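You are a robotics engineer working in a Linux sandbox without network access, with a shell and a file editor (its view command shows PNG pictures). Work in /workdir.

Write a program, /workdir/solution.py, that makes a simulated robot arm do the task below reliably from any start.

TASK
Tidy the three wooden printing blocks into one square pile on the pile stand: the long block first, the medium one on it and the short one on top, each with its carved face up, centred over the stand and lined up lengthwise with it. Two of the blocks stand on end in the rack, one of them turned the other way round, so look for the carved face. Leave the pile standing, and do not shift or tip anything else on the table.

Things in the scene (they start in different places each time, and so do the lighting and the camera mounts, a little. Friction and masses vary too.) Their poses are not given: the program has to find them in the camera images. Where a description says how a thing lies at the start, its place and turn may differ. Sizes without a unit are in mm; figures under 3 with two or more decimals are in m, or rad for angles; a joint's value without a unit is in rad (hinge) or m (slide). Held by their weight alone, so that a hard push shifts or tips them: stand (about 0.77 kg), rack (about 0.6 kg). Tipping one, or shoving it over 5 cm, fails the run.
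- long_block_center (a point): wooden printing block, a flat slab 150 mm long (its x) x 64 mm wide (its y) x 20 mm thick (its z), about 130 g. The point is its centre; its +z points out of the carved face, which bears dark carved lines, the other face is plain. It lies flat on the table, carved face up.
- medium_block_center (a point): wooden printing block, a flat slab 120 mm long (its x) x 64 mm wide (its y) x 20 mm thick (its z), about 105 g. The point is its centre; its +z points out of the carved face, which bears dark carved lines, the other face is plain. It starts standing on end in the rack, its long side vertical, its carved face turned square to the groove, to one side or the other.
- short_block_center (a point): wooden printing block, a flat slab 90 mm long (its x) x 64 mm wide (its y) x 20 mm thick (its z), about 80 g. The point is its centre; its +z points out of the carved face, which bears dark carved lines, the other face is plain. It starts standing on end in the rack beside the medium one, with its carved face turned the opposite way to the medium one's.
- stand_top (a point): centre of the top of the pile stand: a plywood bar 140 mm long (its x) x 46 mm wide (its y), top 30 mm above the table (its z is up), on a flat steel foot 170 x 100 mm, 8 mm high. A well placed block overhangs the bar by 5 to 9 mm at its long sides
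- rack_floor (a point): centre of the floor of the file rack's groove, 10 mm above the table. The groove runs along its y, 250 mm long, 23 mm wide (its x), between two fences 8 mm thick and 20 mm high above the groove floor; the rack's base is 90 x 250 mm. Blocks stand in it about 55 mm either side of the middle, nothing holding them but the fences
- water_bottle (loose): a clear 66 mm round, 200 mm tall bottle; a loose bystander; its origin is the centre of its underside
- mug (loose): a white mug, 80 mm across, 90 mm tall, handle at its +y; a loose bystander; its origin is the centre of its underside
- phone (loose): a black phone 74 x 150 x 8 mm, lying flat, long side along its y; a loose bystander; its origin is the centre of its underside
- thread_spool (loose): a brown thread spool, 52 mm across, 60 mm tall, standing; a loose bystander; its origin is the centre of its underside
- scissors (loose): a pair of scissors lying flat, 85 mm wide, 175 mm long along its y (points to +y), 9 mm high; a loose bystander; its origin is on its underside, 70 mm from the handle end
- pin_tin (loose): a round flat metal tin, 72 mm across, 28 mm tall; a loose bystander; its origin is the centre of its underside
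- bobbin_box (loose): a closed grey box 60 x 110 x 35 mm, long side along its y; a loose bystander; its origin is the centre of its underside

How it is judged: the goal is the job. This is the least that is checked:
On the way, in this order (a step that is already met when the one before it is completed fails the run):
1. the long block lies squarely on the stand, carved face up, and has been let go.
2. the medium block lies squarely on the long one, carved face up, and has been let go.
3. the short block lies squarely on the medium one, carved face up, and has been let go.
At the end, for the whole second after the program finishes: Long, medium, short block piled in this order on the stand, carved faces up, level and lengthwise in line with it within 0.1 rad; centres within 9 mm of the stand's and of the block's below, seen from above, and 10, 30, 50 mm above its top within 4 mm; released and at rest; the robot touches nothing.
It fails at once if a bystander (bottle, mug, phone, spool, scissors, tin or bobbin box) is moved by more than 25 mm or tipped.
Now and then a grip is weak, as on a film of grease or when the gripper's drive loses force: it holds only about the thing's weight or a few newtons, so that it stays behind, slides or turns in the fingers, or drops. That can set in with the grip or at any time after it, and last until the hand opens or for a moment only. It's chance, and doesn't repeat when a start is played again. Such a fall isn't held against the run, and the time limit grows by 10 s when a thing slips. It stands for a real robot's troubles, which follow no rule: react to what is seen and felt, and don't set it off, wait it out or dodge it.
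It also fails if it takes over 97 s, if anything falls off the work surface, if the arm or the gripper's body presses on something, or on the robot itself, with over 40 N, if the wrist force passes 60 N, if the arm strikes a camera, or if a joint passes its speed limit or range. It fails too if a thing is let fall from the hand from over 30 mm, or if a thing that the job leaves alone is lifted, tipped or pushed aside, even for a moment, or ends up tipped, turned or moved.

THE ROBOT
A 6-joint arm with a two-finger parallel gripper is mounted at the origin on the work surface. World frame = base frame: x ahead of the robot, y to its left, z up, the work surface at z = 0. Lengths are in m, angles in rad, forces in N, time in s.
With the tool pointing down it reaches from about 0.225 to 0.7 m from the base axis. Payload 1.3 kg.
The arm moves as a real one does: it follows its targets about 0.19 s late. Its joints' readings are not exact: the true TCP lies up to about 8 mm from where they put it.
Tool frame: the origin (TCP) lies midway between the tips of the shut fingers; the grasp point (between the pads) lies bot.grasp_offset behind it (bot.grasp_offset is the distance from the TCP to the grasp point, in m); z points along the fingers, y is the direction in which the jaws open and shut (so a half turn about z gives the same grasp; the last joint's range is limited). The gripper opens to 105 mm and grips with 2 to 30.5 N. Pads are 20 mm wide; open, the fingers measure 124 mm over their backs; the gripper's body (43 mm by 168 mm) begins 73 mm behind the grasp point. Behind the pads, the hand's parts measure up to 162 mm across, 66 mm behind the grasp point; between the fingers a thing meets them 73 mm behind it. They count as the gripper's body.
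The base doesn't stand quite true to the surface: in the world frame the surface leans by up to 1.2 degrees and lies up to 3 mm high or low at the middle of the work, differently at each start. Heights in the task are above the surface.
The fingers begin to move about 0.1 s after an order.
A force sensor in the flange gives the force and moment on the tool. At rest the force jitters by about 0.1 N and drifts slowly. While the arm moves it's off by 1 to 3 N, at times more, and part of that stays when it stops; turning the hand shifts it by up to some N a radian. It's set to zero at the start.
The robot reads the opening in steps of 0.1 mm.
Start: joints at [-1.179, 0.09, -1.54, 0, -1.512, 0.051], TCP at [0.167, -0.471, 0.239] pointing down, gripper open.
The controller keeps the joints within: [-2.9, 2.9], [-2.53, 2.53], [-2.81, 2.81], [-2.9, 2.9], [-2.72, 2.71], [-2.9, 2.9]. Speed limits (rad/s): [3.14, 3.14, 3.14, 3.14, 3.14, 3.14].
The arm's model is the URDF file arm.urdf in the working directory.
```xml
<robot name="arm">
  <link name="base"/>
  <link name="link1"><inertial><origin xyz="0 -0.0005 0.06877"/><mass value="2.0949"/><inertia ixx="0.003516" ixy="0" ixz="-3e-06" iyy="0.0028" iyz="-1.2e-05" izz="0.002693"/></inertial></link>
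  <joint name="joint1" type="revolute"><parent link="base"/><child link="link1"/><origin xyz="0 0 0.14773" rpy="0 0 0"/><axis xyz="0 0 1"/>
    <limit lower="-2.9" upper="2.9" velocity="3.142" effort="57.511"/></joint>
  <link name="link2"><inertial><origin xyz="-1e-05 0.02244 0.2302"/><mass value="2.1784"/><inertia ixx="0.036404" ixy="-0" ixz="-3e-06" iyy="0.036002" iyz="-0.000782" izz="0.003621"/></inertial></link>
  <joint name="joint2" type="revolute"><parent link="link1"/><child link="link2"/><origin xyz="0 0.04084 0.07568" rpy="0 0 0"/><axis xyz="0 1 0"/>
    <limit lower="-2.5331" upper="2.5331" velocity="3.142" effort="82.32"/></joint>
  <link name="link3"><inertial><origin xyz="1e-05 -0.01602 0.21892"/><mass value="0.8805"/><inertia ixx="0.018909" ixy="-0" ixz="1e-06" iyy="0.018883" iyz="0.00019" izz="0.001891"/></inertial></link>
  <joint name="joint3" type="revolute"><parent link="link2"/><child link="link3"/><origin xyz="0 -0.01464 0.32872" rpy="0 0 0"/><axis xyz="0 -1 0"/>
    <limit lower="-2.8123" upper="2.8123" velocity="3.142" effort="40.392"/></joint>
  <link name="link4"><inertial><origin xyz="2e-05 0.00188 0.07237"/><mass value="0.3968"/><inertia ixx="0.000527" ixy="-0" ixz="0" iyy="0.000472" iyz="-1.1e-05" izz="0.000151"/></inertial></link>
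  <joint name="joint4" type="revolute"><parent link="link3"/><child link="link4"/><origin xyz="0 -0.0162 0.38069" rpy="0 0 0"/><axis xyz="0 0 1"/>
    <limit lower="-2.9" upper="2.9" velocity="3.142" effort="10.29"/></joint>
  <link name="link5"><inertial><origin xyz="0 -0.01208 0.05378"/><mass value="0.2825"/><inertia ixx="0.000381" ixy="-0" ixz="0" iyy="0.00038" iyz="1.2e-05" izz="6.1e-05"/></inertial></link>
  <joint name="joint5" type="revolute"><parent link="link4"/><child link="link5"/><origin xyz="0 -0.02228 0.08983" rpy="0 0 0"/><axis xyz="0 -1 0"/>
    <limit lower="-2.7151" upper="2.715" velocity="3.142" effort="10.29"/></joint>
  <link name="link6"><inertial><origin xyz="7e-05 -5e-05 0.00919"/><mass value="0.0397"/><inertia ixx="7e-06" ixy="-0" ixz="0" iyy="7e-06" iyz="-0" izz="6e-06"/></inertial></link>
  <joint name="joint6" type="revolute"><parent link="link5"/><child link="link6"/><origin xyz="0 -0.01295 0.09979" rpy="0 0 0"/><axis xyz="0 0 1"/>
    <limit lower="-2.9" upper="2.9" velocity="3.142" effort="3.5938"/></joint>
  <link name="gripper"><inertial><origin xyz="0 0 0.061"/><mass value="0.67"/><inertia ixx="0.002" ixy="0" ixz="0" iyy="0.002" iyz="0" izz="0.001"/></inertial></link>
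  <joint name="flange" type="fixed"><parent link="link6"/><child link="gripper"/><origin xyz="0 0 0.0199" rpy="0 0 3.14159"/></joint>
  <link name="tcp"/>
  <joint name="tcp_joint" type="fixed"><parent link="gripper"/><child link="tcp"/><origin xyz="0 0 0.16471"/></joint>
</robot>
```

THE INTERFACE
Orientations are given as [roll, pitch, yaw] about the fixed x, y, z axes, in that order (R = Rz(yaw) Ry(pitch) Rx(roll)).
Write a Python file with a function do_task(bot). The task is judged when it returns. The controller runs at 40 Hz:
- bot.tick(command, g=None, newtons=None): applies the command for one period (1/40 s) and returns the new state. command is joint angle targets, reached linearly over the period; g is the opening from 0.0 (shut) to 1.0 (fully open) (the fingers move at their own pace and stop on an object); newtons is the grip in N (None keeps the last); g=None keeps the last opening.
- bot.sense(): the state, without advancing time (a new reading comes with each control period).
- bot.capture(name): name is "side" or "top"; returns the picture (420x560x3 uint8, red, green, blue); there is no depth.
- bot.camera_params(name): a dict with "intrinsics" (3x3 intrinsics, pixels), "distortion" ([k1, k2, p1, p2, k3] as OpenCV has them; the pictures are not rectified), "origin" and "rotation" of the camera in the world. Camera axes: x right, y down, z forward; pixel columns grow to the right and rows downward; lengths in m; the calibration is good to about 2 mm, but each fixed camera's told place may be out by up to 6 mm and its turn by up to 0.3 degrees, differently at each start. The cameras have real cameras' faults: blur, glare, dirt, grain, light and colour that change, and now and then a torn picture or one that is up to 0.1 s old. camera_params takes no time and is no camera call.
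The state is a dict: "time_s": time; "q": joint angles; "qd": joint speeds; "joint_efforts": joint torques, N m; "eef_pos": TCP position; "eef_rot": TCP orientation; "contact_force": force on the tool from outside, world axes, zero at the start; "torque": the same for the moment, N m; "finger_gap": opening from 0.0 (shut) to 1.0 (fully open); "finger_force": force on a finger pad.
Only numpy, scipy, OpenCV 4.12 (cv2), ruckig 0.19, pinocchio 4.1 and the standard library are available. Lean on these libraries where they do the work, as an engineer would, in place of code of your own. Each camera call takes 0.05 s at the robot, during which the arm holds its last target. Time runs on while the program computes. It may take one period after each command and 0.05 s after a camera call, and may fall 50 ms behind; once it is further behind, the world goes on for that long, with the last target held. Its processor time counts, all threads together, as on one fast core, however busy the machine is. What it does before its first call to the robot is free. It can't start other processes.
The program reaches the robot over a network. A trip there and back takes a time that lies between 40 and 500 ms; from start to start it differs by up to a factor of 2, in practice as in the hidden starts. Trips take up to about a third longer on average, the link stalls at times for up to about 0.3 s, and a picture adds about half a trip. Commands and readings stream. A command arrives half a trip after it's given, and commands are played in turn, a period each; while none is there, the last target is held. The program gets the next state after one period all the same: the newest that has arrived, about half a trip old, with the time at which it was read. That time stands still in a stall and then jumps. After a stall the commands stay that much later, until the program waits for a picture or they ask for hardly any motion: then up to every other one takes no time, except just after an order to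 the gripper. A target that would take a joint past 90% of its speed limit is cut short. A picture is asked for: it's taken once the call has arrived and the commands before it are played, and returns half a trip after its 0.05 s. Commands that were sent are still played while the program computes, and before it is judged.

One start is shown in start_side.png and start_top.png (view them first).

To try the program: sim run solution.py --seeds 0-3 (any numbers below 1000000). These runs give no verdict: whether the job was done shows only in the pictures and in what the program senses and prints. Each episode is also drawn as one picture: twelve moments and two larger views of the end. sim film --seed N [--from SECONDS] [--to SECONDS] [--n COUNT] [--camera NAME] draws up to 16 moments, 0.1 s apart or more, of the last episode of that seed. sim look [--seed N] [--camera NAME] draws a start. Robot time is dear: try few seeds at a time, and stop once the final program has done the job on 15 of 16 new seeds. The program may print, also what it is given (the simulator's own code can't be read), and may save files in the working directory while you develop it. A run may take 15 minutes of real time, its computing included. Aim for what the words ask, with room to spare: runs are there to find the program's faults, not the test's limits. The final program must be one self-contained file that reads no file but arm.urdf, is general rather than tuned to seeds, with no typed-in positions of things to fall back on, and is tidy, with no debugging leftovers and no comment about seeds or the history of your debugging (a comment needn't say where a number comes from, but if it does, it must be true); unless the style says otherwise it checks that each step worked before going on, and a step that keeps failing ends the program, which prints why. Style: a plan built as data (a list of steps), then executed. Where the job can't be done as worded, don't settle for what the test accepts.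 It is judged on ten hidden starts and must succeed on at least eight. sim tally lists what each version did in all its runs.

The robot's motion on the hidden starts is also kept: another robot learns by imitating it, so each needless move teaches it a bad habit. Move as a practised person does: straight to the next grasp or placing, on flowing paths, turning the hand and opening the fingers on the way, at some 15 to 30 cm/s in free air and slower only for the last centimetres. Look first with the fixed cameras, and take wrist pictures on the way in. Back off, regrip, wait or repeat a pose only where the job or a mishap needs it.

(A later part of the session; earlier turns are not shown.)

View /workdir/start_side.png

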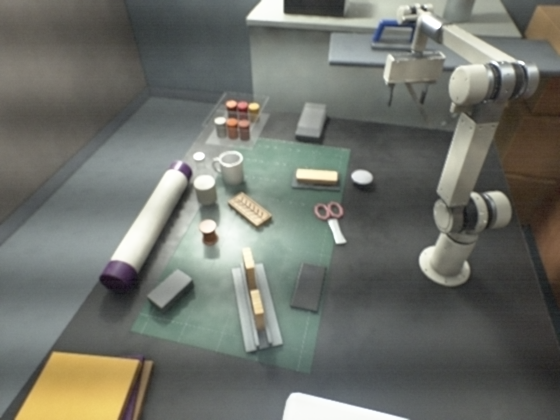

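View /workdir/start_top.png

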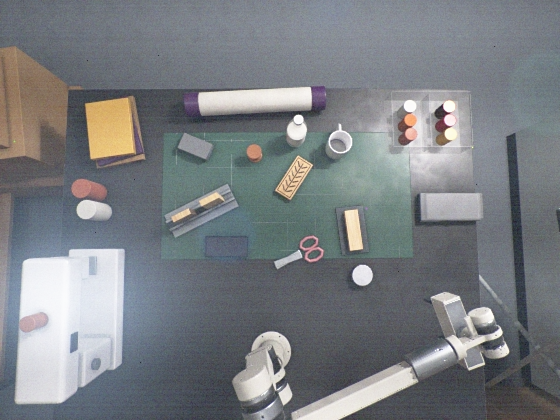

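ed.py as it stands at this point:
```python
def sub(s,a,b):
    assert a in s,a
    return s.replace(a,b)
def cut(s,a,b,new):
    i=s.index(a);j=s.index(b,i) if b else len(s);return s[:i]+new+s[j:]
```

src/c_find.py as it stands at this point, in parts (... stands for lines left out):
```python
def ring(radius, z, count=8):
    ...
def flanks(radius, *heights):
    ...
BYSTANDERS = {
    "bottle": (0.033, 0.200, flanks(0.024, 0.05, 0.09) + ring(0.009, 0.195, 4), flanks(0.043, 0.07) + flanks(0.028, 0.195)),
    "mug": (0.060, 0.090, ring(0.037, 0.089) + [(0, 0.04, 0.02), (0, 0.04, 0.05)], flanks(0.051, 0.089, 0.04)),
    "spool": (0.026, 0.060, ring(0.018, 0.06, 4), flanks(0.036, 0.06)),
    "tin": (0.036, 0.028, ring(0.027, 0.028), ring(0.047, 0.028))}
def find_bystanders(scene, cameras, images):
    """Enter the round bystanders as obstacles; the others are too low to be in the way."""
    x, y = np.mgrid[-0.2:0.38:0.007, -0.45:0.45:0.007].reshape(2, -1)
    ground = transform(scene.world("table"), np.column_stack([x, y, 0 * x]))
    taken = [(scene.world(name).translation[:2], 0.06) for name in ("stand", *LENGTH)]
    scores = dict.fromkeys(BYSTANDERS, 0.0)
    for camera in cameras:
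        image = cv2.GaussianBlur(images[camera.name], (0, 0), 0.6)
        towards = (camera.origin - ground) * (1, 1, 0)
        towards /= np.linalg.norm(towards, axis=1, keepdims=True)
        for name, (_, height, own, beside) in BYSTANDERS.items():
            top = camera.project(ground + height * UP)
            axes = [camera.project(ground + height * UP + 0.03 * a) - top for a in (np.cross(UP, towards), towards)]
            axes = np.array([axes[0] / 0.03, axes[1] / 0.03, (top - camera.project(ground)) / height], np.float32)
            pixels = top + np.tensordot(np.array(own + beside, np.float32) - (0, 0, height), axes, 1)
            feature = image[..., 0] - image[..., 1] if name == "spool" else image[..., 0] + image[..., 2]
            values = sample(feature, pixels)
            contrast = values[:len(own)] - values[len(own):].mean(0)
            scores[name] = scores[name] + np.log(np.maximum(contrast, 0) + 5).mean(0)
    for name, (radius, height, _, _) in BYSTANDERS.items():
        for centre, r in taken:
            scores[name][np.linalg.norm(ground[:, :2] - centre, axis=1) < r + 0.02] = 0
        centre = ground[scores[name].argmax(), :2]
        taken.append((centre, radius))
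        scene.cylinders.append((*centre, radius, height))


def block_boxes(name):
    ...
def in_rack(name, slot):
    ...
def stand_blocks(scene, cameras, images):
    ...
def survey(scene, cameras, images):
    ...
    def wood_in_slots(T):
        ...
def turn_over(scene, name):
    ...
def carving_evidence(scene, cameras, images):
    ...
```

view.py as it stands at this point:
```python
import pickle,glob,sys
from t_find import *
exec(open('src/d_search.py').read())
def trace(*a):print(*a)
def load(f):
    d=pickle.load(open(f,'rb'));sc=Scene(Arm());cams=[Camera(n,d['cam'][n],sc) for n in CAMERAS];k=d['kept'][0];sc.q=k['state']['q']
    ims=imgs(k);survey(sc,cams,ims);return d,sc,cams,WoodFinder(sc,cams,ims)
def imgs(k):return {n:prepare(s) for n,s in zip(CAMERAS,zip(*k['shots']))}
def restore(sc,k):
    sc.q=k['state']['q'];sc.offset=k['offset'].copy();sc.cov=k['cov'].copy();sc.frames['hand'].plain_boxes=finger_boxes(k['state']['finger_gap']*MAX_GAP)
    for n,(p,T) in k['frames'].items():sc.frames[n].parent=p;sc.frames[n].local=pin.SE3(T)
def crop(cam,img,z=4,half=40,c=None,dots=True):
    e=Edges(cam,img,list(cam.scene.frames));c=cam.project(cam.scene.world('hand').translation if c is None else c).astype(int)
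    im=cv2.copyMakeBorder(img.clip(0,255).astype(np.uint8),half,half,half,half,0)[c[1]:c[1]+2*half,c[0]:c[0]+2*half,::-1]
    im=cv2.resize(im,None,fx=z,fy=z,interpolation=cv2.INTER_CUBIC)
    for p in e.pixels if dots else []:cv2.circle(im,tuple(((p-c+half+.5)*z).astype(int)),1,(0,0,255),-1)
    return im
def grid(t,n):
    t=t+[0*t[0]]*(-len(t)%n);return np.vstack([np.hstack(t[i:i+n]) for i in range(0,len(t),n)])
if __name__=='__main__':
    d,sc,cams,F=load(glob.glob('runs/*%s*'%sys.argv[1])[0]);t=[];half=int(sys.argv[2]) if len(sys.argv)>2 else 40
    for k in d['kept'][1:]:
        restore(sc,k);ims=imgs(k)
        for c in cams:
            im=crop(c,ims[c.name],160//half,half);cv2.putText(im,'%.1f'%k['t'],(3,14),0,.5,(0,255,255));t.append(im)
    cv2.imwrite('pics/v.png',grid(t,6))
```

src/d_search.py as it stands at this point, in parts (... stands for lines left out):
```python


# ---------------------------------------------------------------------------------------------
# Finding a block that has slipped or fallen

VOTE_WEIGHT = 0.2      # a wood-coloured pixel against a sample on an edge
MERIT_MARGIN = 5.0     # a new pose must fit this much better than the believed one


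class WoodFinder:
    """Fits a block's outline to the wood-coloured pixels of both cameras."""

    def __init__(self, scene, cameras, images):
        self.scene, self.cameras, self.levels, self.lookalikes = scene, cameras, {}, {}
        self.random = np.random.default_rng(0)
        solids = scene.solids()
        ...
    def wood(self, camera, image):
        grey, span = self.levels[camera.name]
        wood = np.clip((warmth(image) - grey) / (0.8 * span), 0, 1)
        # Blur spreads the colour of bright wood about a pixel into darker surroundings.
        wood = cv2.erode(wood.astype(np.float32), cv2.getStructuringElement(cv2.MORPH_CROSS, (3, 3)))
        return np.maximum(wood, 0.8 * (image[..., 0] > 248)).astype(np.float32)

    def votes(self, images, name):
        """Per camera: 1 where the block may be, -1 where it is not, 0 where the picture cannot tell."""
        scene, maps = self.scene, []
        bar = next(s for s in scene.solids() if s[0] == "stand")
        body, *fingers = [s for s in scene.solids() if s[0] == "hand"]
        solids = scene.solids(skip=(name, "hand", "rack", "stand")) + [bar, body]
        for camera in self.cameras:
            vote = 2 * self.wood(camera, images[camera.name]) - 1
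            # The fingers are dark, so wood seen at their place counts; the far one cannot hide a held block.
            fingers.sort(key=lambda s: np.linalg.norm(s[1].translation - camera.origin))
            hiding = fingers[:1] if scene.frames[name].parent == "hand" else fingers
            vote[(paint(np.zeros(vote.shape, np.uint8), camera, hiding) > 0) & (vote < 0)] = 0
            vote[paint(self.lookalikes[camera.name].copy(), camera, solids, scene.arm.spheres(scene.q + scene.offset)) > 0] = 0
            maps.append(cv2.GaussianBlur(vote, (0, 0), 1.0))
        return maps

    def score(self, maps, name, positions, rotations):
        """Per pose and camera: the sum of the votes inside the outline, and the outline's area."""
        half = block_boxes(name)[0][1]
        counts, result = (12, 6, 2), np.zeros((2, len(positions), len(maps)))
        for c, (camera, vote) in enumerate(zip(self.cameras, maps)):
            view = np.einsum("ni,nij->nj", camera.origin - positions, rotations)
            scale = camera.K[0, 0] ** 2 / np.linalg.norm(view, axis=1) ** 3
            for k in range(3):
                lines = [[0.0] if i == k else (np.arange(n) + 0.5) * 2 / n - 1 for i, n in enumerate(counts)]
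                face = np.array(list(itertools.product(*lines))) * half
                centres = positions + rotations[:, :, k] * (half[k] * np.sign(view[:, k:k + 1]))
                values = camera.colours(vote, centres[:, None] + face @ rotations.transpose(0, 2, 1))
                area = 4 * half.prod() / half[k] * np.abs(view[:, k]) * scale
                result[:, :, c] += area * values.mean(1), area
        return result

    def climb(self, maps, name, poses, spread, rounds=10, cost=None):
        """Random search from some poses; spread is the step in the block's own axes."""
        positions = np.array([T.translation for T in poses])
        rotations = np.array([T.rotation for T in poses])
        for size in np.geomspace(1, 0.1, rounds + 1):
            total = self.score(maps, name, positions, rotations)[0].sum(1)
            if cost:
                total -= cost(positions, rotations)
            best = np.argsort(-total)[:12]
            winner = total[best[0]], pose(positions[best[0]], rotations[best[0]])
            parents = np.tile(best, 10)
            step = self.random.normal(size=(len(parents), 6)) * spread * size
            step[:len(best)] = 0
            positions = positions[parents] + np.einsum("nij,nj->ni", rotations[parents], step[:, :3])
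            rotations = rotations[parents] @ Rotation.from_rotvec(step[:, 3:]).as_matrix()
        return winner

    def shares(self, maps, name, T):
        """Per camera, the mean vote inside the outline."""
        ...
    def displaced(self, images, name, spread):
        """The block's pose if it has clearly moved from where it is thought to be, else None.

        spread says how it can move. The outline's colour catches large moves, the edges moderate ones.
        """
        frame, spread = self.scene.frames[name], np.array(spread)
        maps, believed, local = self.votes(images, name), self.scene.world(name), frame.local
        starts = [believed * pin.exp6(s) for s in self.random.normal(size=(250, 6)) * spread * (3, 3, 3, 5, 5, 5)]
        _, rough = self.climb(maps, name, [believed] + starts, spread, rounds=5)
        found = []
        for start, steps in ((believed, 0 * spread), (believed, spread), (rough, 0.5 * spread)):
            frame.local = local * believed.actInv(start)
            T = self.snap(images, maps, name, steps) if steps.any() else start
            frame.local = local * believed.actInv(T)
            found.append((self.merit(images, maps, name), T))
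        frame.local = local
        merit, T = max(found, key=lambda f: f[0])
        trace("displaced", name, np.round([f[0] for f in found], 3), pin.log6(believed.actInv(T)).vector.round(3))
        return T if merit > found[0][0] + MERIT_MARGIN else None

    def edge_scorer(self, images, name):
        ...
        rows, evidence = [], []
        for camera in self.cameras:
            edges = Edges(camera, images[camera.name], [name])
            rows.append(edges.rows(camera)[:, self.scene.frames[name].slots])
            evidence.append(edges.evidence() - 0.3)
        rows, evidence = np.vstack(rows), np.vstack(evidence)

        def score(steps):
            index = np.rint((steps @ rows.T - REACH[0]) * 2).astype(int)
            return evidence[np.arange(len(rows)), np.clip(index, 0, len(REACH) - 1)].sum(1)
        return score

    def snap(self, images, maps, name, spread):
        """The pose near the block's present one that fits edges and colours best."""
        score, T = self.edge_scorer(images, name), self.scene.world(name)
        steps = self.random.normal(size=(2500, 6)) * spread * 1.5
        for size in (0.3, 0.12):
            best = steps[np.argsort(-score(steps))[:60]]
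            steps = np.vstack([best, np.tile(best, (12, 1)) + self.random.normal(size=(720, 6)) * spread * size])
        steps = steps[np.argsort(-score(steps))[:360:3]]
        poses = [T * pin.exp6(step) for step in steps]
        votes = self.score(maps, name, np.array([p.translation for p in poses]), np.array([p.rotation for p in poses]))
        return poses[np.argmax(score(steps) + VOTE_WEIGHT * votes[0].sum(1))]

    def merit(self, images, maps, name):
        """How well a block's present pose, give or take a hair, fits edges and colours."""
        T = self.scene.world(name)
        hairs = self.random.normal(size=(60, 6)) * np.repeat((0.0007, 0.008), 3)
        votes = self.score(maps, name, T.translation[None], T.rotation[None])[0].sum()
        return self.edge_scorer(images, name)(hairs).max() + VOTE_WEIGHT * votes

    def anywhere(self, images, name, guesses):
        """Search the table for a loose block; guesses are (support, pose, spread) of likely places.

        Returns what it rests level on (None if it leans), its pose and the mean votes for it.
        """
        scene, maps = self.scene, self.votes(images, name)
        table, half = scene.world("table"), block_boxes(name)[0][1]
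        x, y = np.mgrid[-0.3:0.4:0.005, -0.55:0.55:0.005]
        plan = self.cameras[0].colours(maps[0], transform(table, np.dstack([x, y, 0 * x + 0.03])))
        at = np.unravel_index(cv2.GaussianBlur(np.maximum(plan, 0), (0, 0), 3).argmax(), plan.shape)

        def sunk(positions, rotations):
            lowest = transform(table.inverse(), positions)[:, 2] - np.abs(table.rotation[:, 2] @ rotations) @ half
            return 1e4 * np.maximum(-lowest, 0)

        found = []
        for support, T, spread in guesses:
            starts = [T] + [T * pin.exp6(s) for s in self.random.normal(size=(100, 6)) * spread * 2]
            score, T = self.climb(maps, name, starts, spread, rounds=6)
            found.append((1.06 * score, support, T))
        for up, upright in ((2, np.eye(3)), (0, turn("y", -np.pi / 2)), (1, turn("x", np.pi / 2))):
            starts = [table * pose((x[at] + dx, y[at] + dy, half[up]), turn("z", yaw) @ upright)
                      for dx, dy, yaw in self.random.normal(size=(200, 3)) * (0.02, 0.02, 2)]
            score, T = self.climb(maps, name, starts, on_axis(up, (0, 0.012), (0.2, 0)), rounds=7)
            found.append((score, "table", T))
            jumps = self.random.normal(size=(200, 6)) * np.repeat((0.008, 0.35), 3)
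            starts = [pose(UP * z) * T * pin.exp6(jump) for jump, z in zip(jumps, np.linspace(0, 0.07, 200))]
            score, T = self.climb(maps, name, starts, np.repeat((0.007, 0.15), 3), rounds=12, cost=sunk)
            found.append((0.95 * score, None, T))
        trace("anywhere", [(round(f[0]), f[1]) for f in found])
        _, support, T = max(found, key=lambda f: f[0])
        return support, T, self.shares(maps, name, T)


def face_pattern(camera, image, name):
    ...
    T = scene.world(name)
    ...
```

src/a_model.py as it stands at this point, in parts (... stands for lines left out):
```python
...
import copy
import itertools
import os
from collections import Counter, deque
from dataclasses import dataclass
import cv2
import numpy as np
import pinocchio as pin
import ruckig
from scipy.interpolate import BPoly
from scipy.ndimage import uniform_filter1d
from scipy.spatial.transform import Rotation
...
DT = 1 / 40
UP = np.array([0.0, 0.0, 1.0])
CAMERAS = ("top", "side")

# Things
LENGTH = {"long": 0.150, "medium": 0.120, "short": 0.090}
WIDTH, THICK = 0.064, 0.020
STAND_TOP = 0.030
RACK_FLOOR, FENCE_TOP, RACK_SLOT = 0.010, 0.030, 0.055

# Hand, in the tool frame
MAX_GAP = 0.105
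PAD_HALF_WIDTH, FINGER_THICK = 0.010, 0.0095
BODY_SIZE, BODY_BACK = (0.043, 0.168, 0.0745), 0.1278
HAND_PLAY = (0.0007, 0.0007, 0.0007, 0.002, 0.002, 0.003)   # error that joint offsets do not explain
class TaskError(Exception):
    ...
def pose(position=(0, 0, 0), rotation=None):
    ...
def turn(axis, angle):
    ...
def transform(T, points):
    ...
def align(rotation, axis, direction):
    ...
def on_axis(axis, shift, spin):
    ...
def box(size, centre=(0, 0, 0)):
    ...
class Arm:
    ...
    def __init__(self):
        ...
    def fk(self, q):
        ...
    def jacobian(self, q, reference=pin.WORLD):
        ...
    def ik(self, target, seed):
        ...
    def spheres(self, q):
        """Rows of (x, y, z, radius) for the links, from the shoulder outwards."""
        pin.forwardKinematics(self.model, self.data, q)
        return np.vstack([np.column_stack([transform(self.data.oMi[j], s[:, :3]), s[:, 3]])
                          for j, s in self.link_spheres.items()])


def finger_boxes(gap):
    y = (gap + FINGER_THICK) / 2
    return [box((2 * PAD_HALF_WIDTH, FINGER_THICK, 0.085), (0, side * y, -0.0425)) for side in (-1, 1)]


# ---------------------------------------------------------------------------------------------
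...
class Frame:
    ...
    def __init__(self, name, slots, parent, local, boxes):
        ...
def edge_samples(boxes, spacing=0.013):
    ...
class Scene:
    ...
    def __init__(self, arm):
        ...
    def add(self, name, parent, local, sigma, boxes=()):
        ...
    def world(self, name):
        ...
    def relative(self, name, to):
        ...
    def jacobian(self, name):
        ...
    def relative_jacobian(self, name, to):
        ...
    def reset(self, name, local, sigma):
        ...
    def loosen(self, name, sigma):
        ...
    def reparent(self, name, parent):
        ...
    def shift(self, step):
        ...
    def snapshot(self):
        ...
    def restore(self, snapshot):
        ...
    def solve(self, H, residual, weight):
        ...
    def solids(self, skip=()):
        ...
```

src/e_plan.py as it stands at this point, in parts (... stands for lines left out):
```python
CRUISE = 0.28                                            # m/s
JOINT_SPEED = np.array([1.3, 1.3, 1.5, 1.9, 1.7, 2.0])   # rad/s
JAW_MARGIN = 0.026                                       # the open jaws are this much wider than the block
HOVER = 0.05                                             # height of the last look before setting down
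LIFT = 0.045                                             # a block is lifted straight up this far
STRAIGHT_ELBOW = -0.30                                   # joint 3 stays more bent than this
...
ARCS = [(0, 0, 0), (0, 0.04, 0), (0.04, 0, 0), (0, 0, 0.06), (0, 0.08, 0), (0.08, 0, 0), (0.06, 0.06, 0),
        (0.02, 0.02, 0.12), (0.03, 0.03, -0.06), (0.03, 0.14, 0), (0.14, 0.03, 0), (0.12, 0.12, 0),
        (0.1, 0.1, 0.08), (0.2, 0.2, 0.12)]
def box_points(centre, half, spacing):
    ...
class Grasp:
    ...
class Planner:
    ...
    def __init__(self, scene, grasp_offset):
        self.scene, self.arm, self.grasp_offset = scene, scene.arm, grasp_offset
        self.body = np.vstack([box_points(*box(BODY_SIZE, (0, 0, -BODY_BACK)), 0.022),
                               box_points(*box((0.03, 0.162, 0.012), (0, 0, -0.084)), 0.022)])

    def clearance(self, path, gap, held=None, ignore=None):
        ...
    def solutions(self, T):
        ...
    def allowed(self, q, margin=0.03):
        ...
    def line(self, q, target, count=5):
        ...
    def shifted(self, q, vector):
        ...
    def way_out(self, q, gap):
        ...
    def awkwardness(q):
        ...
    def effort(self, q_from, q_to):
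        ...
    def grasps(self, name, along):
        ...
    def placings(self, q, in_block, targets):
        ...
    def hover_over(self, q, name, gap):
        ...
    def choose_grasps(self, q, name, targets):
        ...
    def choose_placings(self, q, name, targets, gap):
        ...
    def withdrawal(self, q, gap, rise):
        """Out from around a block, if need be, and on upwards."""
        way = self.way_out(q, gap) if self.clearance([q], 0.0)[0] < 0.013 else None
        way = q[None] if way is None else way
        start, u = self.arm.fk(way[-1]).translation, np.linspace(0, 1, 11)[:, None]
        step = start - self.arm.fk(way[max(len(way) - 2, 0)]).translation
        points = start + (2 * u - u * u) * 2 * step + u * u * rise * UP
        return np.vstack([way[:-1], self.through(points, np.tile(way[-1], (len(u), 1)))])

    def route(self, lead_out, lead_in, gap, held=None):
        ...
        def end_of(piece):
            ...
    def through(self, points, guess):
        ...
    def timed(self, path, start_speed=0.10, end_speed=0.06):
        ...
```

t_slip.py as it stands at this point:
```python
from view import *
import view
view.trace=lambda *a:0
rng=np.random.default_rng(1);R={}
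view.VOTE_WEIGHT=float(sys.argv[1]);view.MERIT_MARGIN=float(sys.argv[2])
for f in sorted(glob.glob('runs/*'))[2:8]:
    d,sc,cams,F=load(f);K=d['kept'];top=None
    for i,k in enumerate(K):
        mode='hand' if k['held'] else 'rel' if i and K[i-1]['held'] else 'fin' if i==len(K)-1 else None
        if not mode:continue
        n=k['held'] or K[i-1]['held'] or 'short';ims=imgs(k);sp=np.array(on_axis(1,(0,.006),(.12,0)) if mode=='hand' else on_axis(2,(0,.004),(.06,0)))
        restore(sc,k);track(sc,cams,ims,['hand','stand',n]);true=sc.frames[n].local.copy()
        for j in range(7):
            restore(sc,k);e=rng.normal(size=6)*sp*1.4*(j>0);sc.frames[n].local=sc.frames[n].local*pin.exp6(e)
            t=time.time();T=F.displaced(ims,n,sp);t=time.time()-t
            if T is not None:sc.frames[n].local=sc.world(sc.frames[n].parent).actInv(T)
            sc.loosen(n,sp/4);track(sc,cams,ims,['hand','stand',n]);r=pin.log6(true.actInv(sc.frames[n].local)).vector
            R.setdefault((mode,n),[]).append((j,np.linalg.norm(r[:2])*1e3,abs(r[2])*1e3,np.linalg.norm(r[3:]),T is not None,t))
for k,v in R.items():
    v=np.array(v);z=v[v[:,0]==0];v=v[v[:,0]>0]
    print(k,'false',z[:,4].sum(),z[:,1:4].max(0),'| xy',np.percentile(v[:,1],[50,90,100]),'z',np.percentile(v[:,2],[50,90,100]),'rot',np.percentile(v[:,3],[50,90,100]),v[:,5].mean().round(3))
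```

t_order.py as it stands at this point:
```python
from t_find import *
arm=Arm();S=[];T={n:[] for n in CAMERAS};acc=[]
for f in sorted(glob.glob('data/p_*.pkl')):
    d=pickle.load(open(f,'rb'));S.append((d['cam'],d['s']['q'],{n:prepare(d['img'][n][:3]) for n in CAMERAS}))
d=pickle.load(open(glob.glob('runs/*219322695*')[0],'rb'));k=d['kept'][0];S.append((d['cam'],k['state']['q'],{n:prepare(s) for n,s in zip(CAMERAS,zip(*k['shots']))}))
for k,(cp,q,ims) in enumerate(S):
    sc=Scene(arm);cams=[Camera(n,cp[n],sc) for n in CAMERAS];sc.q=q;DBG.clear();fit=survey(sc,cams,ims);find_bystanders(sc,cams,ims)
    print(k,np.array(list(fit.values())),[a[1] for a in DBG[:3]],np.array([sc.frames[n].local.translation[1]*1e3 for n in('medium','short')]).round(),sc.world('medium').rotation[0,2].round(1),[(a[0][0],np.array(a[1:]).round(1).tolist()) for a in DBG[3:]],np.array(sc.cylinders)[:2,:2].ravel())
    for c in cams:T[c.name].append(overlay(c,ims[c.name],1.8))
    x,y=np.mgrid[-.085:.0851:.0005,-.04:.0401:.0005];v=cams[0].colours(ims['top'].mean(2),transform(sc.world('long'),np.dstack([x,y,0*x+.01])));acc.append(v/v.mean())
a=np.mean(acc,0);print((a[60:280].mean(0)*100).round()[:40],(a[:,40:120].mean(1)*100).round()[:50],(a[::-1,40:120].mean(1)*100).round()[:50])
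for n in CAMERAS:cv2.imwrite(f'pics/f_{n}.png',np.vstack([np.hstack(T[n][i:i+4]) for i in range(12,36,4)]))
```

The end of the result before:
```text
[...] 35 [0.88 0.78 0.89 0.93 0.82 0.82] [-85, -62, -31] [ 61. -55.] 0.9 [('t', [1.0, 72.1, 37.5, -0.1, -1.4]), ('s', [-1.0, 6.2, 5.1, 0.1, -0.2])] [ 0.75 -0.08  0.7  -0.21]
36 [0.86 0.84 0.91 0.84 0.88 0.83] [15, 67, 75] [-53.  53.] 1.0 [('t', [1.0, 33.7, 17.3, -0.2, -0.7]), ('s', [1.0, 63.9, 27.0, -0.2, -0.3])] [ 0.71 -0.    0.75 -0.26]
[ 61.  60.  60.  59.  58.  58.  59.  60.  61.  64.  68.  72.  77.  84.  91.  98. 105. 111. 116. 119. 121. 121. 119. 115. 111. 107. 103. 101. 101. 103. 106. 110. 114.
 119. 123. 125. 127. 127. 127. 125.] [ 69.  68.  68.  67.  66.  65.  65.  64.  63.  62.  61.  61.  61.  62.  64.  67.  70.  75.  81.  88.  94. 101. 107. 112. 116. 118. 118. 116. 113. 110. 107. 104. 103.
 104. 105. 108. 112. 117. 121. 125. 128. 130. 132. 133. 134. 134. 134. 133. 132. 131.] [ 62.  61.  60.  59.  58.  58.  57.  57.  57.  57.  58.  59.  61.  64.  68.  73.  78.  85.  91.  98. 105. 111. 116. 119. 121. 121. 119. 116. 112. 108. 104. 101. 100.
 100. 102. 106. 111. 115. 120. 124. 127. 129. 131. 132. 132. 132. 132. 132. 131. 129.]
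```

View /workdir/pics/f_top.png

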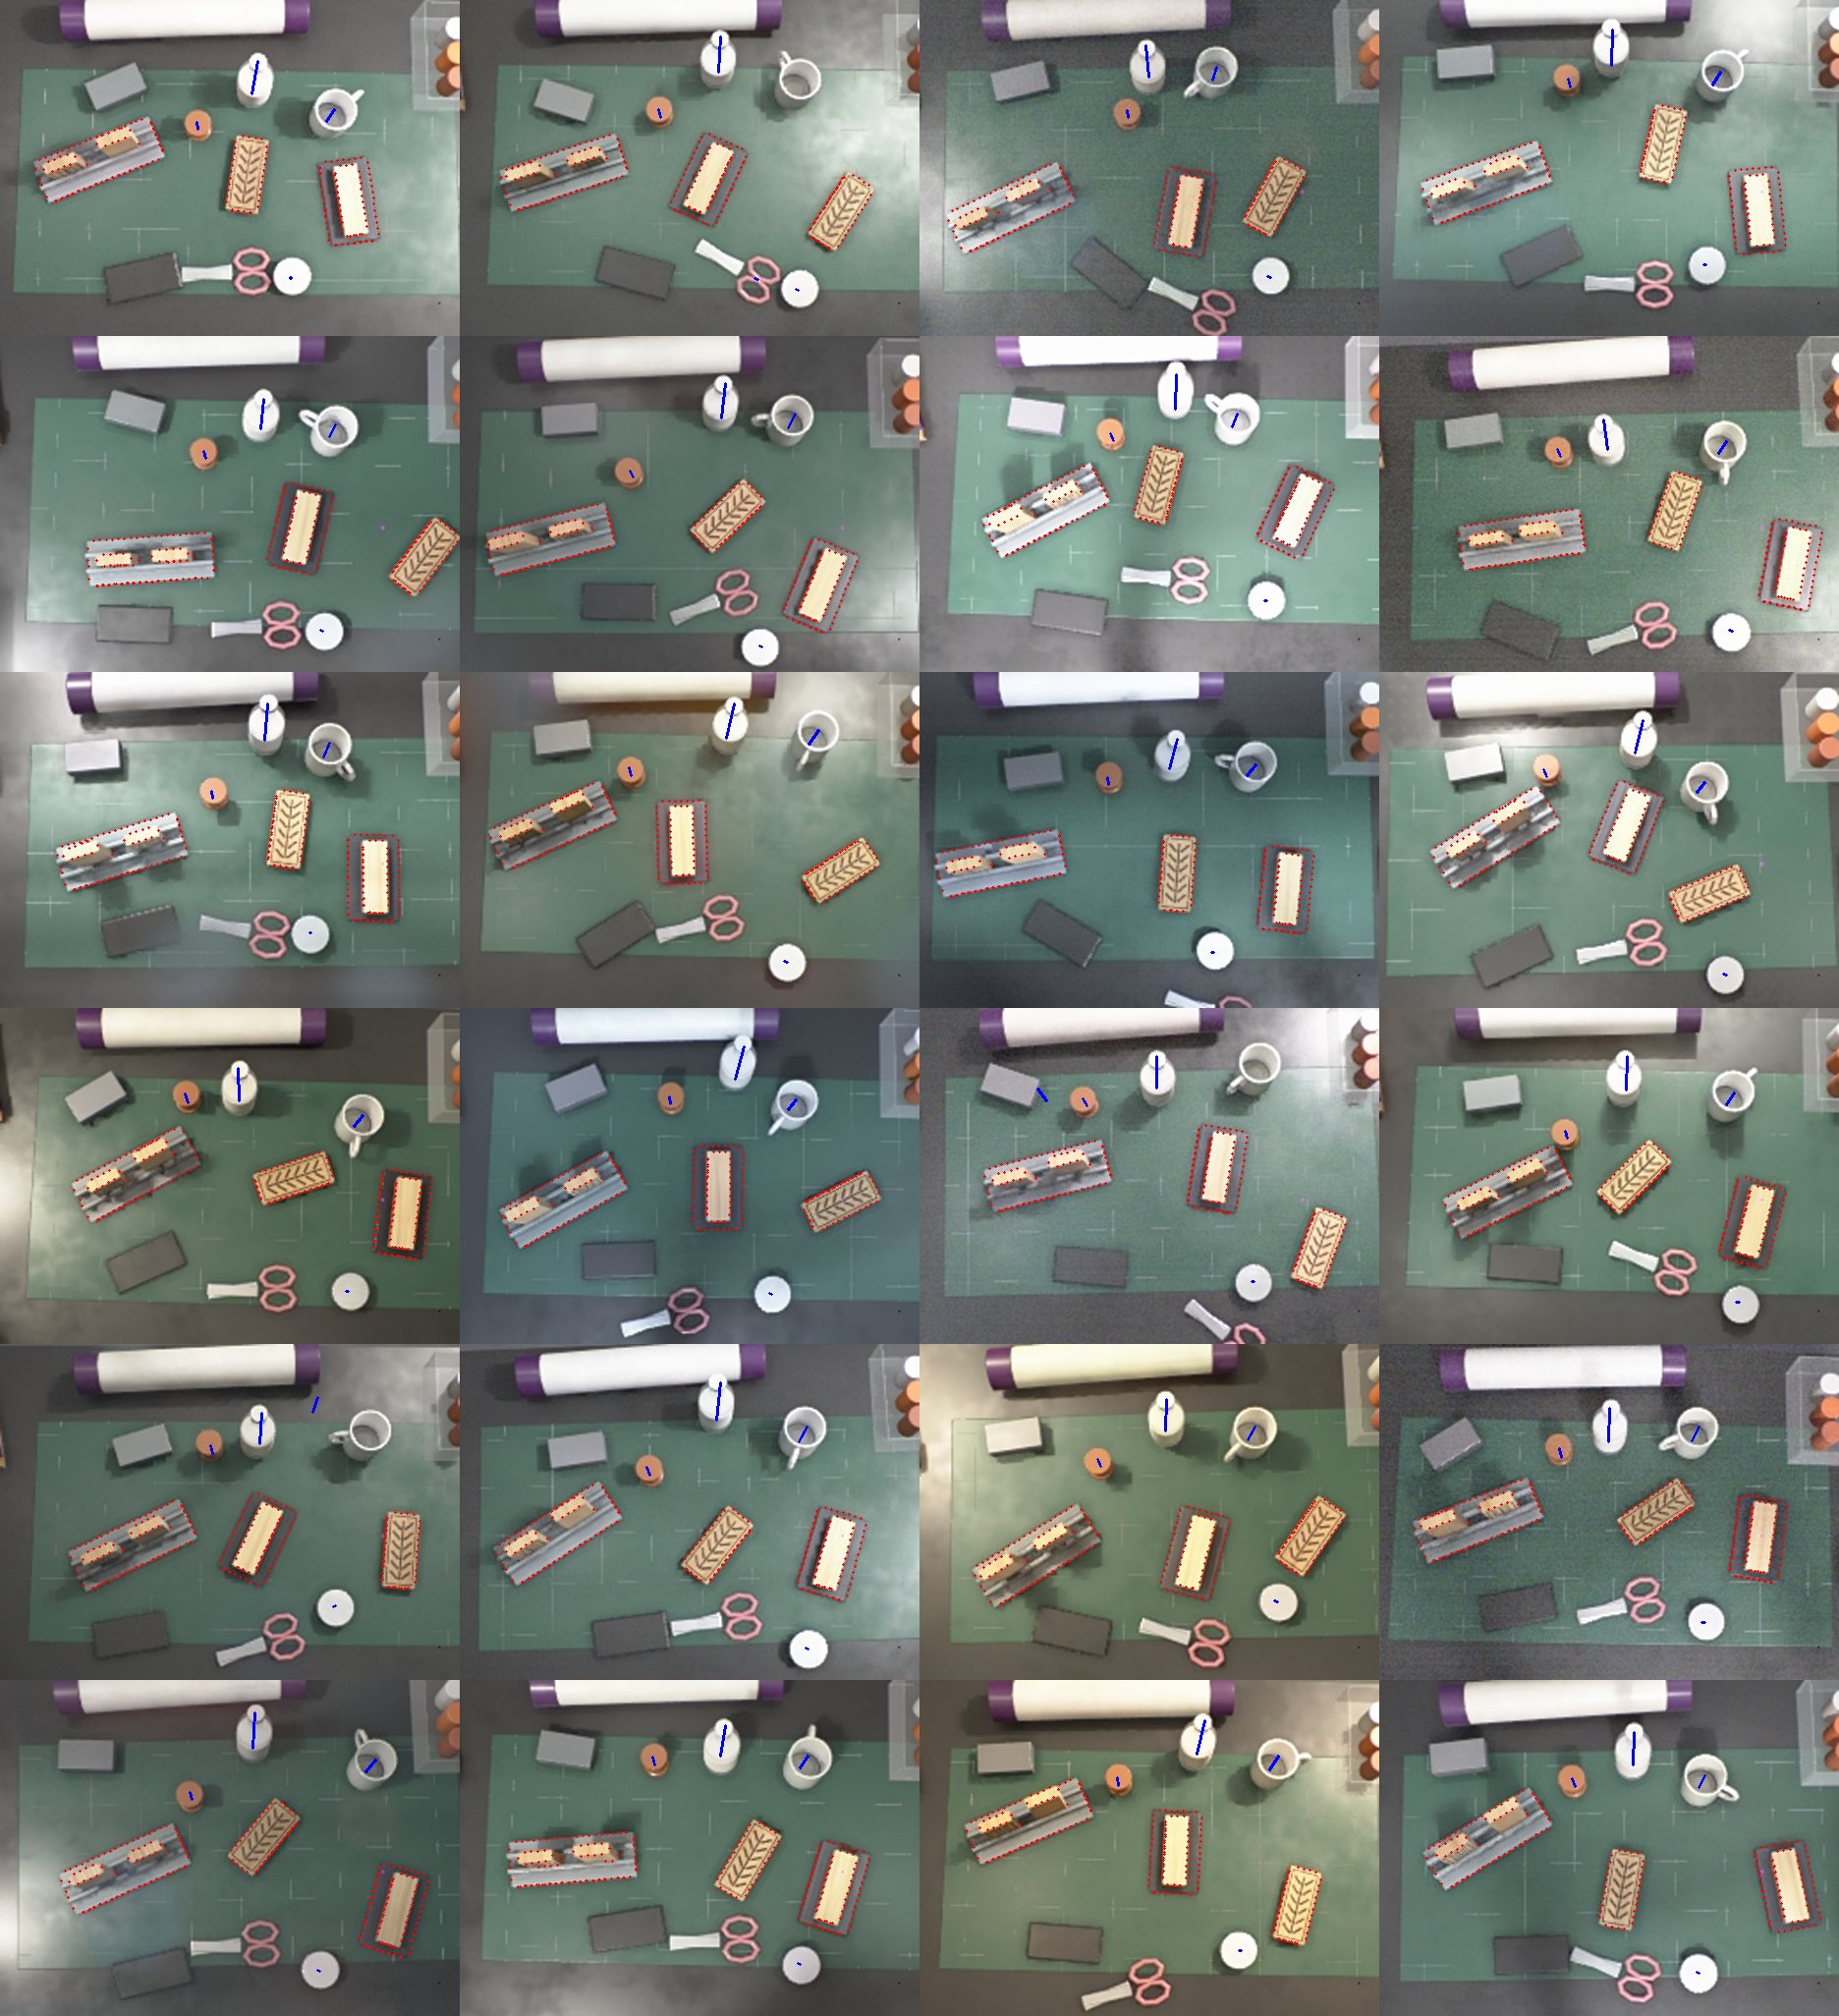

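```bash
cd /workdir; export OMP_NUM_THREADS=1; python3 - <<'E'
from ed import *
s=open('src/c_find.py').read()
s=sub(s,"np.mgrid[-0.2:0.38:0.007, -0.45:0.45:0.007]","np.mgrid[-0.2:0.43:0.007, -0.45:0.45:0.007]")
s=sub(s,"        taken.append((centre, radius))\n","        DBG.append((name[0], scores[name].max()))\n        taken.append((centre, radius))\n")
open('src/c_find.py','w').write(s)

s=open('src/d_search.py').read()
s=cut(s,"    def votes(","    def score(",'''    def votes(self, images, name):
        """Maps of where the block may be.

        Per camera: 1 on wood, -1 elsewhere, 0 where the picture cannot tell. Last, the thin dark
        lines that the top camera sees.
        """
        scene, maps = self.scene, []
        spheres = scene.arm.spheres(scene.q + scene.offset)
        bar = next(s for s in scene.solids() if s[0] == "stand")
        other_wood = scene.solids(skip=(name, "hand", "rack", "stand")) + [bar]
        body, *fingers = [s for s in scene.solids() if s[0] == "hand"]
        hand = [body, ("hand", scene.world("hand") * pose(RAIL[0]), RAIL[1])]
        for camera in self.cameras:
            vote = 2 * self.wood(camera, images[camera.name]) - 1
            blank = np.zeros(vote.shape, np.uint8)
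            hidden = paint(blank.copy(), camera, hand, spheres) > 0
            # The fingers are dark, so wood seen at their place counts.
            at_fingers = paint(blank, camera, fingers) > 0
            vote[at_fingers & (vote < 0)] = 0
            vote[hidden | (paint(self.lookalikes[camera.name].copy(), camera, other_wood) > 0)] = 0
            maps.append(cv2.GaussianBlur(vote, (0, 0), 1.0))
            if camera.name == "top":
                grey = images["top"].mean(2)
                filled = cv2.morphologyEx(grey, cv2.MORPH_CLOSE, np.ones((3, 3), np.uint8))
                lines = np.clip(4 * (filled - grey) / (filled + 20), 0, 1) * self.wood(camera, images["top"])
                lines[hidden | at_fingers] = 0
        return maps + [cv2.GaussianBlur(lines, (0, 0), 0.5)]

    def border(self, maps, name, positions, rotations):
        """Per pose, the evidence for the carved line that runs round the face, in pixels."""
        camera, half = self.cameras[0], np.array([LENGTH[name], WIDTH]) / 2
        view = np.einsum("ni,ni->n", camera.origin - positions, rotations[:, :, 2])
        centres = positions + rotations[:, :, 2] * (np.sign(view) * THICK / 2)[:, None]
        total = 0.0
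        for inset, sign in ((BORDER_INSET, 1), (BORDER_INSET + 0.005, -1)):
            x, y = half - inset
            points = np.array([(u * x, side * y, 0) for side in (-1, 1) for u in np.linspace(-0.9, 0.9, 12)]
                              + [(side * x, v * y, 0) for side in (-1, 1) for v in np.linspace(-0.85, 0.85, 10)])
            total = total + sign * camera.colours(maps[-1], centres[:, None] + points @ rotations.transpose(0, 2, 1)).sum(1)
        return 2 * total * np.abs(view) / np.linalg.norm(camera.origin - positions, axis=1)

    def total(self, maps, name, positions, rotations):
        return (self.score(maps, name, positions, rotations)[0].sum(1)
                + BORDER_WEIGHT * self.border(maps, name, positions, rotations))

''')
s=sub(s,"np.zeros((2, len(positions), len(maps)))","np.zeros((2, len(positions), len(self.cameras)))")
s=sub(s,"total = self.score(maps, name, positions, rotations)[0].sum(1)\n            if cost","total = self.total(maps, name, positions, rotations)\n            if cost")
s=sub(s,"""        votes = self.score(maps, name, np.array([p.translation for p in poses]), np.array([p.rotation for p in poses]))
        return poses[np.argmax(score(steps) + VOTE_WEIGHT * votes[0].sum(1))]""","""        votes = self.total(maps, name, np.array([p.translation for p in poses]), np.array([p.rotation for p in poses]))
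        return poses[np.argmax(score(steps) + VOTE_WEIGHT * votes)]""")
s=cut(s,"    def merit(","    def anywhere",'''    def merit(self, images, maps, name):
        """How well a block's present pose, give or take a hair, fits edges and colours."""
        hairs = self.random.normal(size=(40, 6)) * np.repeat((0.0007, 0.008), 3)
        votes = self.total(maps, name, *moved_poses(self.scene.world(name), hairs))
        return (self.edge_scorer(images, name)(hairs) + VOTE_WEIGHT * votes).max()

''')
s=cut(s,"        poses = [T * pin.exp6(step) for step in steps]","    def merit",'''        positions, rotations = moved_poses(T, steps)
        best = np.argmax(score(steps) + VOTE_WEIGHT * self.total(maps, name, positions, rotations))
        return pose(positions[best], rotations[best])

''')
s=sub(s,"class WoodFinder",'''def moved_poses(T, steps):
    """Positions and rotations that result from small steps in a pose's own axes."""
    return transform(T, steps[:, :3]), T.rotation @ Rotation.from_rotvec(steps[:, 3:]).as_matrix()


class WoodFinder''')
s=sub(s,"def climb(self, maps, name, poses, spread,","def climb(self, maps, name, starts, spread,")
s=sub(s,"""        positions = np.array([T.translation for T in poses])
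        rotations = np.array([T.rotation for T in poses])
""","""        positions, rotations = starts
""")
s=sub(s,"""        starts = [believed * pin.exp6(s) for s in self.random.normal(size=(250, 6)) * spread * (3, 3, 3, 5, 5, 5)]
        _, rough = self.climb(maps, name, [believed] + starts, spread, rounds=5)""","""        _, rough = self.climb(maps, name, self.scatter(believed, 3.5 * spread, 400), spread, rounds=5)""")
s=sub(s,"    def climb(",'''    def scatter(self, T, spread, count):
        """Random poses around one, most of them near it."""
        return moved_poses(T, self.random.normal(size=(count, 6)) * spread * np.linspace(0, 1.3, count)[:, None])

    def climb(''')
s=sub(s,"""            starts = [T] + [T * pin.exp6(s) for s in self.random.normal(size=(100, 6)) * spread * 2]
            score, T = self.climb(maps, name, starts, spread, rounds=6)""","""            score, T = self.climb(maps, name, self.scatter(T, 3 * np.array(spread), 800), spread, rounds=6)""")
s=cut(s,"            starts = [table * pose((x[at] + dx","            found.append((score, \"table\"",'''            T = table * pose((x[at], y[at], half[up]), upright)
            starts = moved_poses(T, self.random.normal(size=(250, 6)) * on_axis(up, (0, 0.02), (2, 0)))
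            score, T = self.climb(maps, name, starts, on_axis(up, (0, 0.012), (0.2, 0)), rounds=7)
''')
s=cut(s,"            jumps = self.random","            found.append((0.95",'''            positions, rotations = moved_poses(T, self.random.normal(size=(250, 6)) * np.repeat((0.008, 0.35), 3))
            starts = positions + np.linspace(0, 0.07, 250)[:, None] * UP, rotations
            score, T = self.climb(maps, name, starts, np.repeat((0.007, 0.15), 3), rounds=12, cost=sunk)
''')
s=s.replace("MERIT_MARGIN = 5.0 ","BORDER_WEIGHT = 2.0    # a pixel of the carved border against a wood-coloured one\nMERIT_MARGIN = 5.0 ")
open('src/d_search.py','w').write(s)
s=open('src/a_model.py').read()
s=sub(s,"STAND_TOP =","BORDER_INSET = 0.006   # the carving is framed by a dark line this far from the face's edge\nSTAND_TOP =")
s=sub(s,"def finger_boxes","RAIL = box((0.03, 0.162, 0.014), (0, 0, -0.0845))   # what the fingers slide on\n\n\ndef finger_boxes")
open('src/a_model.py','w').write(s)
s=open('src/e_plan.py').read()
s=sub(s,"""np.vstack([box_points(*box(BODY_SIZE, (0, 0, -BODY_BACK)), 0.022),
                               box_points(*box((0.03, 0.162, 0.012), (0, 0, -0.084)), 0.022)])""","np.vstack([box_points(*b, 0.022) for b in (*scene.frames[\"hand\"].boxes, RAIL)])")
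s=sub(s,"u * u * rise * UP","u * u * (rise * UP - 0.1 * start * (1, 1, 0))").replace("if need be, and on upwards.","if need be, then up and a little towards the base.")
open('src/e_plan.py','w').write(s)
s=open('t_slip.py').read()
s=s.replace("[2:8]","[2:8]+glob.glob('runs/*219289226*')+glob.glob('runs/*219300499*')").replace("view.VOTE_WEIGHT=float(sys.argv[1])","view.VOTE_WEIGHT=float(sys.argv[1]);view.BORDER_WEIGHT=float(sys.argv[3])").replace("    for i,k in enumerate(K):","    for i,k in enumerate(K):\n        if k['t']>34 or (i and K[i-1]['held'] and k['state']['finger_gap']<.5) or (i==len(K)-1 and k['t']>34):continue")
open('t_slip.py','w').write(s)
E
rm /tmp/o0*; for a in "0.2 5 2" "0.1 4 4" "0.1 4 2"; do (python3 t_slip.py $a > "/tmp/o$a" 2>&1) & done; sed -i 's/,np.array(sc.cylinders)\[:2,:2\].ravel())/,np.array(sc.cylinders)[:2,:2].ravel())/' t_order.py; python3 t_order.py | grep -o "('b'.*"; wait; tail -n 9 /tmp/o0*
```

```text
('b', [11.600000381469727]), ('m', [10.5]), ('s', [8.5]), ('t', [11.199999809265137])] [ 0.78 -0.11  0.71 -0.22]
('b', [10.899999618530273]), ('m', [10.300000190734863]), ('s', [8.300000190734863]), ('t', [10.100000381469727])] [ 0.7  -0.09  0.74 -0.25]
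('b', [11.399999618530273]), ('m', [10.5]), ('s', [8.600000381469727]), ('t', [10.5])] [ 0.71 -0.    0.75 -0.26]
('b', [11.300000190734863]), ('m', [10.199999809265137]), ('s', [8.600000381469727]), ('t', [10.800000190734863])] [ 0.73 -0.03  0.7  -0.27]
('b', [11.199999809265137]), ('m', [10.399999618530273]), ('s', [8.100000381469727]), ('t', [11.0])] [ 0.74 -0.02  0.66 -0.27]
('b', [11.100000381469727]), ('m', [10.5]), ('s', [8.800000190734863]), ('t', [11.100000381469727])] [ 0.73 -0.08  0.73 -0.25]
('b', [11.100000381469727]), ('m', [9.100000381469727]), ('s', [8.699999809265137]), ('t', [11.300000190734863])] [ 0.78 -0.12  0.71 -0.28]
('b', [10.899999618530273]), ('m', [10.5]), ('s', [8.0]), ('t', [10.5])] [ 0.75 -0.06  0.74 -0.29]
('b', [11.199999809265137]), ('m', [10.100000381469727]), ('s', [8.399999618530273]), ('t', [11.300000190734863])] [ 0.73 -0.04  0.72 -0.29]
('b', [11.0]), ('m', [10.899999618530273]), ('s', [8.600000381469727]), ('t', [11.100000381469727])] [ 0.73 -0.05  0.78 -0.2 ]
('b', [10.800000190734863]), ('m', [10.600000381469727]), ('s', [8.199999809265137]), ('t', [10.800000190734863])] [ 0.75  0.01  0.72 -0.25]
('b', [10.100000381469727]), ('m', [10.399999618530273]), ('s', [7.900000095367432]), ('t', [9.800000190734863])] [ 0.75 -0.07  0.72 -0.27]
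('b', [10.600000381469727]), ('m', [9.100000381469727]), ('s', [8.199999809265137]), ('t', [11.199999809265137])] [ 0.73 -0.09  0.68 -0.24]
('b', [10.699999809265137]), ('m', [8.899999618530273]), ('s', [8.100000381469727]), ('t', [11.199999809265137])] [ 0.77 -0.07  0.34 -0.15]
('b', [11.199999809265137]), ('m', [10.5]), ('s', [8.199999809265137]), ('t', [10.800000190734863])] [ 0.76 -0.03  0.75 -0.16]
('b', [10.600000381469727]), ('m', [9.0]), ('s', [8.0]), ('t', [10.800000190734863])] [ 0.77 -0.04  0.73 -0.25]
('b', [11.5]), ('m', [10.300000190734863]), ('s', [8.800000190734863]), ('t', [10.899999618530273])] [ 0.72 -0.07  0.71 -0.21]
('b', [11.300000190734863]), ('m', [9.699999809265137]), ('s', [8.399999618530273]), ('t', [11.300000190734863])] [ 0.77 -0.11  0.75 -0.25]
('b', [10.899999618530273]), ('m', [10.399999618530273]), ('s', [8.800000190734863]), ('t', [10.800000190734863])] [ 0.75 -0.07  0.72 -0.18]
('b', [10.800000190734863]), ('m', [9.800000190734863]), ('s', [8.399999618530273]), ('t', [11.0])] [ 0.71 -0.02  0.69 -0.25]
('b', [11.300000190734863]), ('m', [10.199999809265137]), ('s', [8.699999809265137]), ('t', [11.199999809265137])] [ 0.78 -0.09  0.74 -0.21]
('b', [10.899999618530273]), ('m', [8.600000381469727]), ('s', [8.399999618530273]), ('t', [11.5])] [ 0.78 -0.11  0.77 -0.28]
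('b', [11.199999809265137]), ('m', [10.199999809265137]), ('s', [8.199999809265137]), ('t', [11.399999618530273])] [ 0.71 -0.09  0.7  -0.25]
('b', [11.300000190734863]), ('m', [10.300000190734863]), ('s', [7.900000095367432]), ('t', [10.699999809265137])] [ 0.77 -0.11  0.68 -0.23]
('b', [11.300000190734863]), ('m', [10.600000381469727]), ('s', [8.300000190734863]), ('t', [10.600000381469727])] [ 0.73 -0.02  0.68 -0.26]
('b', [11.300000190734863]), ('m', [10.899999618530273]), ('s', [8.399999618530273]), ('t', [11.100000381469727])] [ 0.77 -0.11  0.71 -0.23]
('b', [10.399999618530273]), ('m', [8.899999618530273]), ('s', [7.5]), ('t', [11.100000381469727])] [ 0.74 -0.06  0.85 -0.41]
('b', [11.0]), ('m', [9.600000381469727]), ('s', [8.600000381469727]), ('t', [10.800000190734863])] [ 0.74 -0.05  0.71 -0.26]
('b', [9.800000190734863]), ('m', [8.399999618530273]), ('s', [7.300000190734863]), ('t', [11.300000190734863])] [ 0.73 -0.07  0.8  -0.18]
('b', [10.899999618530273]), ('m', [9.5]), ('s', [8.399999618530273]), ('t', [11.399999618530273])] [ 0.78 -0.1   0.73 -0.27]
('b', [11.100000381469727]), ('m', [10.5]), ('s', [8.800000190734863]), ('t', [11.100000381469727])] [ 0.74 -0.05  0.72 -0.22]
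('b', [10.899999618530273]), ('m', [10.699999809265137]), ('s', [8.5]), ('t', [10.800000190734863])] [ 0.74 -0.04  0.75 -0.22]
('b', [11.300000190734863]), ('m', [10.600000381469727]), ('s', [8.600000381469727]), ('t', [10.899999618530273])] [ 0.76 -0.09  0.71 -0.32]
('b', [11.300000190734863]), ('m', [10.199999809265137]), ('s', [8.0]), ('t', [10.600000381469727])] [ 0.74 -0.08  0.72 -0.24]
('b', [10.399999618530273]), ('m', [8.600000381469727]), ('s', [7.900000095367432]), ('t', [11.399999618530273])] [ 0.78 -0.13  0.75 -0.28]
('b', [11.399999618530273]), ('m', [10.399999618530273]), ('s', [8.800000190734863]), ('t', [11.300000190734863])] [ 0.75 -0.08  0.7  -0.21]
('b', [11.399999618530273]), ('m', [10.5]), ('s', [8.600000381469727]), ('t', [10.5])] [ 0.71 -0.    0.75 -0.26]
==> /tmp/o0.1 4 2 <==
('hand', 'long') false 0.0 [0.8  0.91 0.03] | xy [1.47 3.04 7.8 ] z [ 1.69  7.65 24.26] rot [0.02 0.23 0.59] 0.09
('rel', 'long') false 0.0 [0.51 0.01 0.01] | xy [ 3.03  7.88 19.97] z [0.02 0.07 0.13] rot [0.03 0.14 0.2 ] 0.09
('hand', 'medium') false 0.0 [0.64 0.88 0.02] | xy [2.36 4.4  5.99] z [ 3.66  7.71 12.89] rot [0.03 0.08 0.2 ] 0.09
('rel', 'medium') false 0.0 [0.13 0.01 0.  ] | xy [ 0.24  6.23 11.18] z [0.   0.01 0.04] rot [0.   0.02 0.15] 0.092
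('hand', 'short') false 0.0 [0.41 1.51 0.01] | xy [1.59 4.73 8.75] z [ 3.38  7.52 10.5 ] rot [0.06 0.27 0.42] 0.086
('rel', 'short') false 0.0 [0.45 0.   0.  ] | xy [ 0.67  8.21 17.63] z [0.01 0.04 0.06] rot [0.01 0.08 0.2 ] 0.085
('fin', 'short') false 0.0 [0.26 0.01 0.  ] | xy [ 0.72  5.31 31.09] z [0.   0.01 0.03] rot [0.01 0.05 0.08] 0.093

==> /tmp/o0.1 4 4 <==
('hand', 'long') false 0.0 [0.8  0.91 0.03] | xy [1.6  3.06 7.8 ] z [ 1.69  7.65 24.65] rot [0.03 0.23 0.44] 0.092
('rel', 'long') false 0.0 [0.51 0.01 0.01] | xy [ 3.01  7.88 19.97] z [0.02 0.07 0.13] rot [0.03 0.14 0.2 ] 0.09
('hand', 'medium') false 2.0 [3.8  3.33 0.02] | xy [2.4  4.15 5.99] z [ 3.53  8.07 12.89] rot [0.02 0.07 0.2 ] 0.088
('rel', 'medium') false 0.0 [0.13 0.01 0.  ] | xy [ 0.26 10.08 12.15] z [0.01 0.02 0.05] rot [0.01 0.02 0.04] 0.089
('hand', 'short') false 0.0 [0.41 1.51 0.01] | xy [1.53 4.14 8.75] z [2.36 6.87 8.97] rot [0.06 0.27 0.42] 0.086
('rel', 'short') false 0.0 [0.45 0.   0.  ] | xy [ 0.59  8.21 17.63] z [0.01 0.03 0.06] rot [0.01 0.08 0.2 ] 0.089
('fin', 'short') false 0.0 [0.26 0.01 0.  ] | xy [ 0.57  1.2  31.05] z [0.   0.01 0.02] rot [0.01 0.03 0.05] 0.089

==> /tmp/o0.2 5 2 <==
('hand', 'long') false 1.0 [ 1.27 22.71  0.45] | xy [1.01 2.26 2.79] z [ 1.83 15.39 22.8 ] rot [0.02 0.29 0.59] 0.085
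('rel', 'long') false 0.0 [0.51 0.01 0.01] | xy [ 2.34  6.76 11.3 ] z [0.02 0.05 0.13] rot [0.03 0.12 0.15] 0.085
('hand', 'medium') false 2.0 [3.9  4.02 0.03] | xy [2.47 4.45 5.99] z [ 3.8   9.65 12.89] rot [0.03 0.11 0.2 ] 0.09
('rel', 'medium') false 0.0 [0.13 0.01 0.  ] | xy [ 0.25  6.23 11.42] z [0.01 0.01 0.04] rot [0.   0.02 0.15] 0.091
('hand', 'short') false 0.0 [0.41 1.51 0.01] | xy [1.6  4.71 8.75] z [ 2.96  7.52 10.5 ] rot [0.06 0.28 0.42] 0.089
('rel', 'short') false 0.0 [0.45 0.   0.  ] | xy [ 0.64  8.21 17.63] z [0.01 0.03 0.06] rot [0.01 0.08 0.15] 0.09
('fin', 'short') false 0.0 [0.26 0.01 0.  ] | xy [ 0.67  2.38 31.05] z [0.   0.01 0.02] rot [0.01 0.04 0.08] 0.084
```

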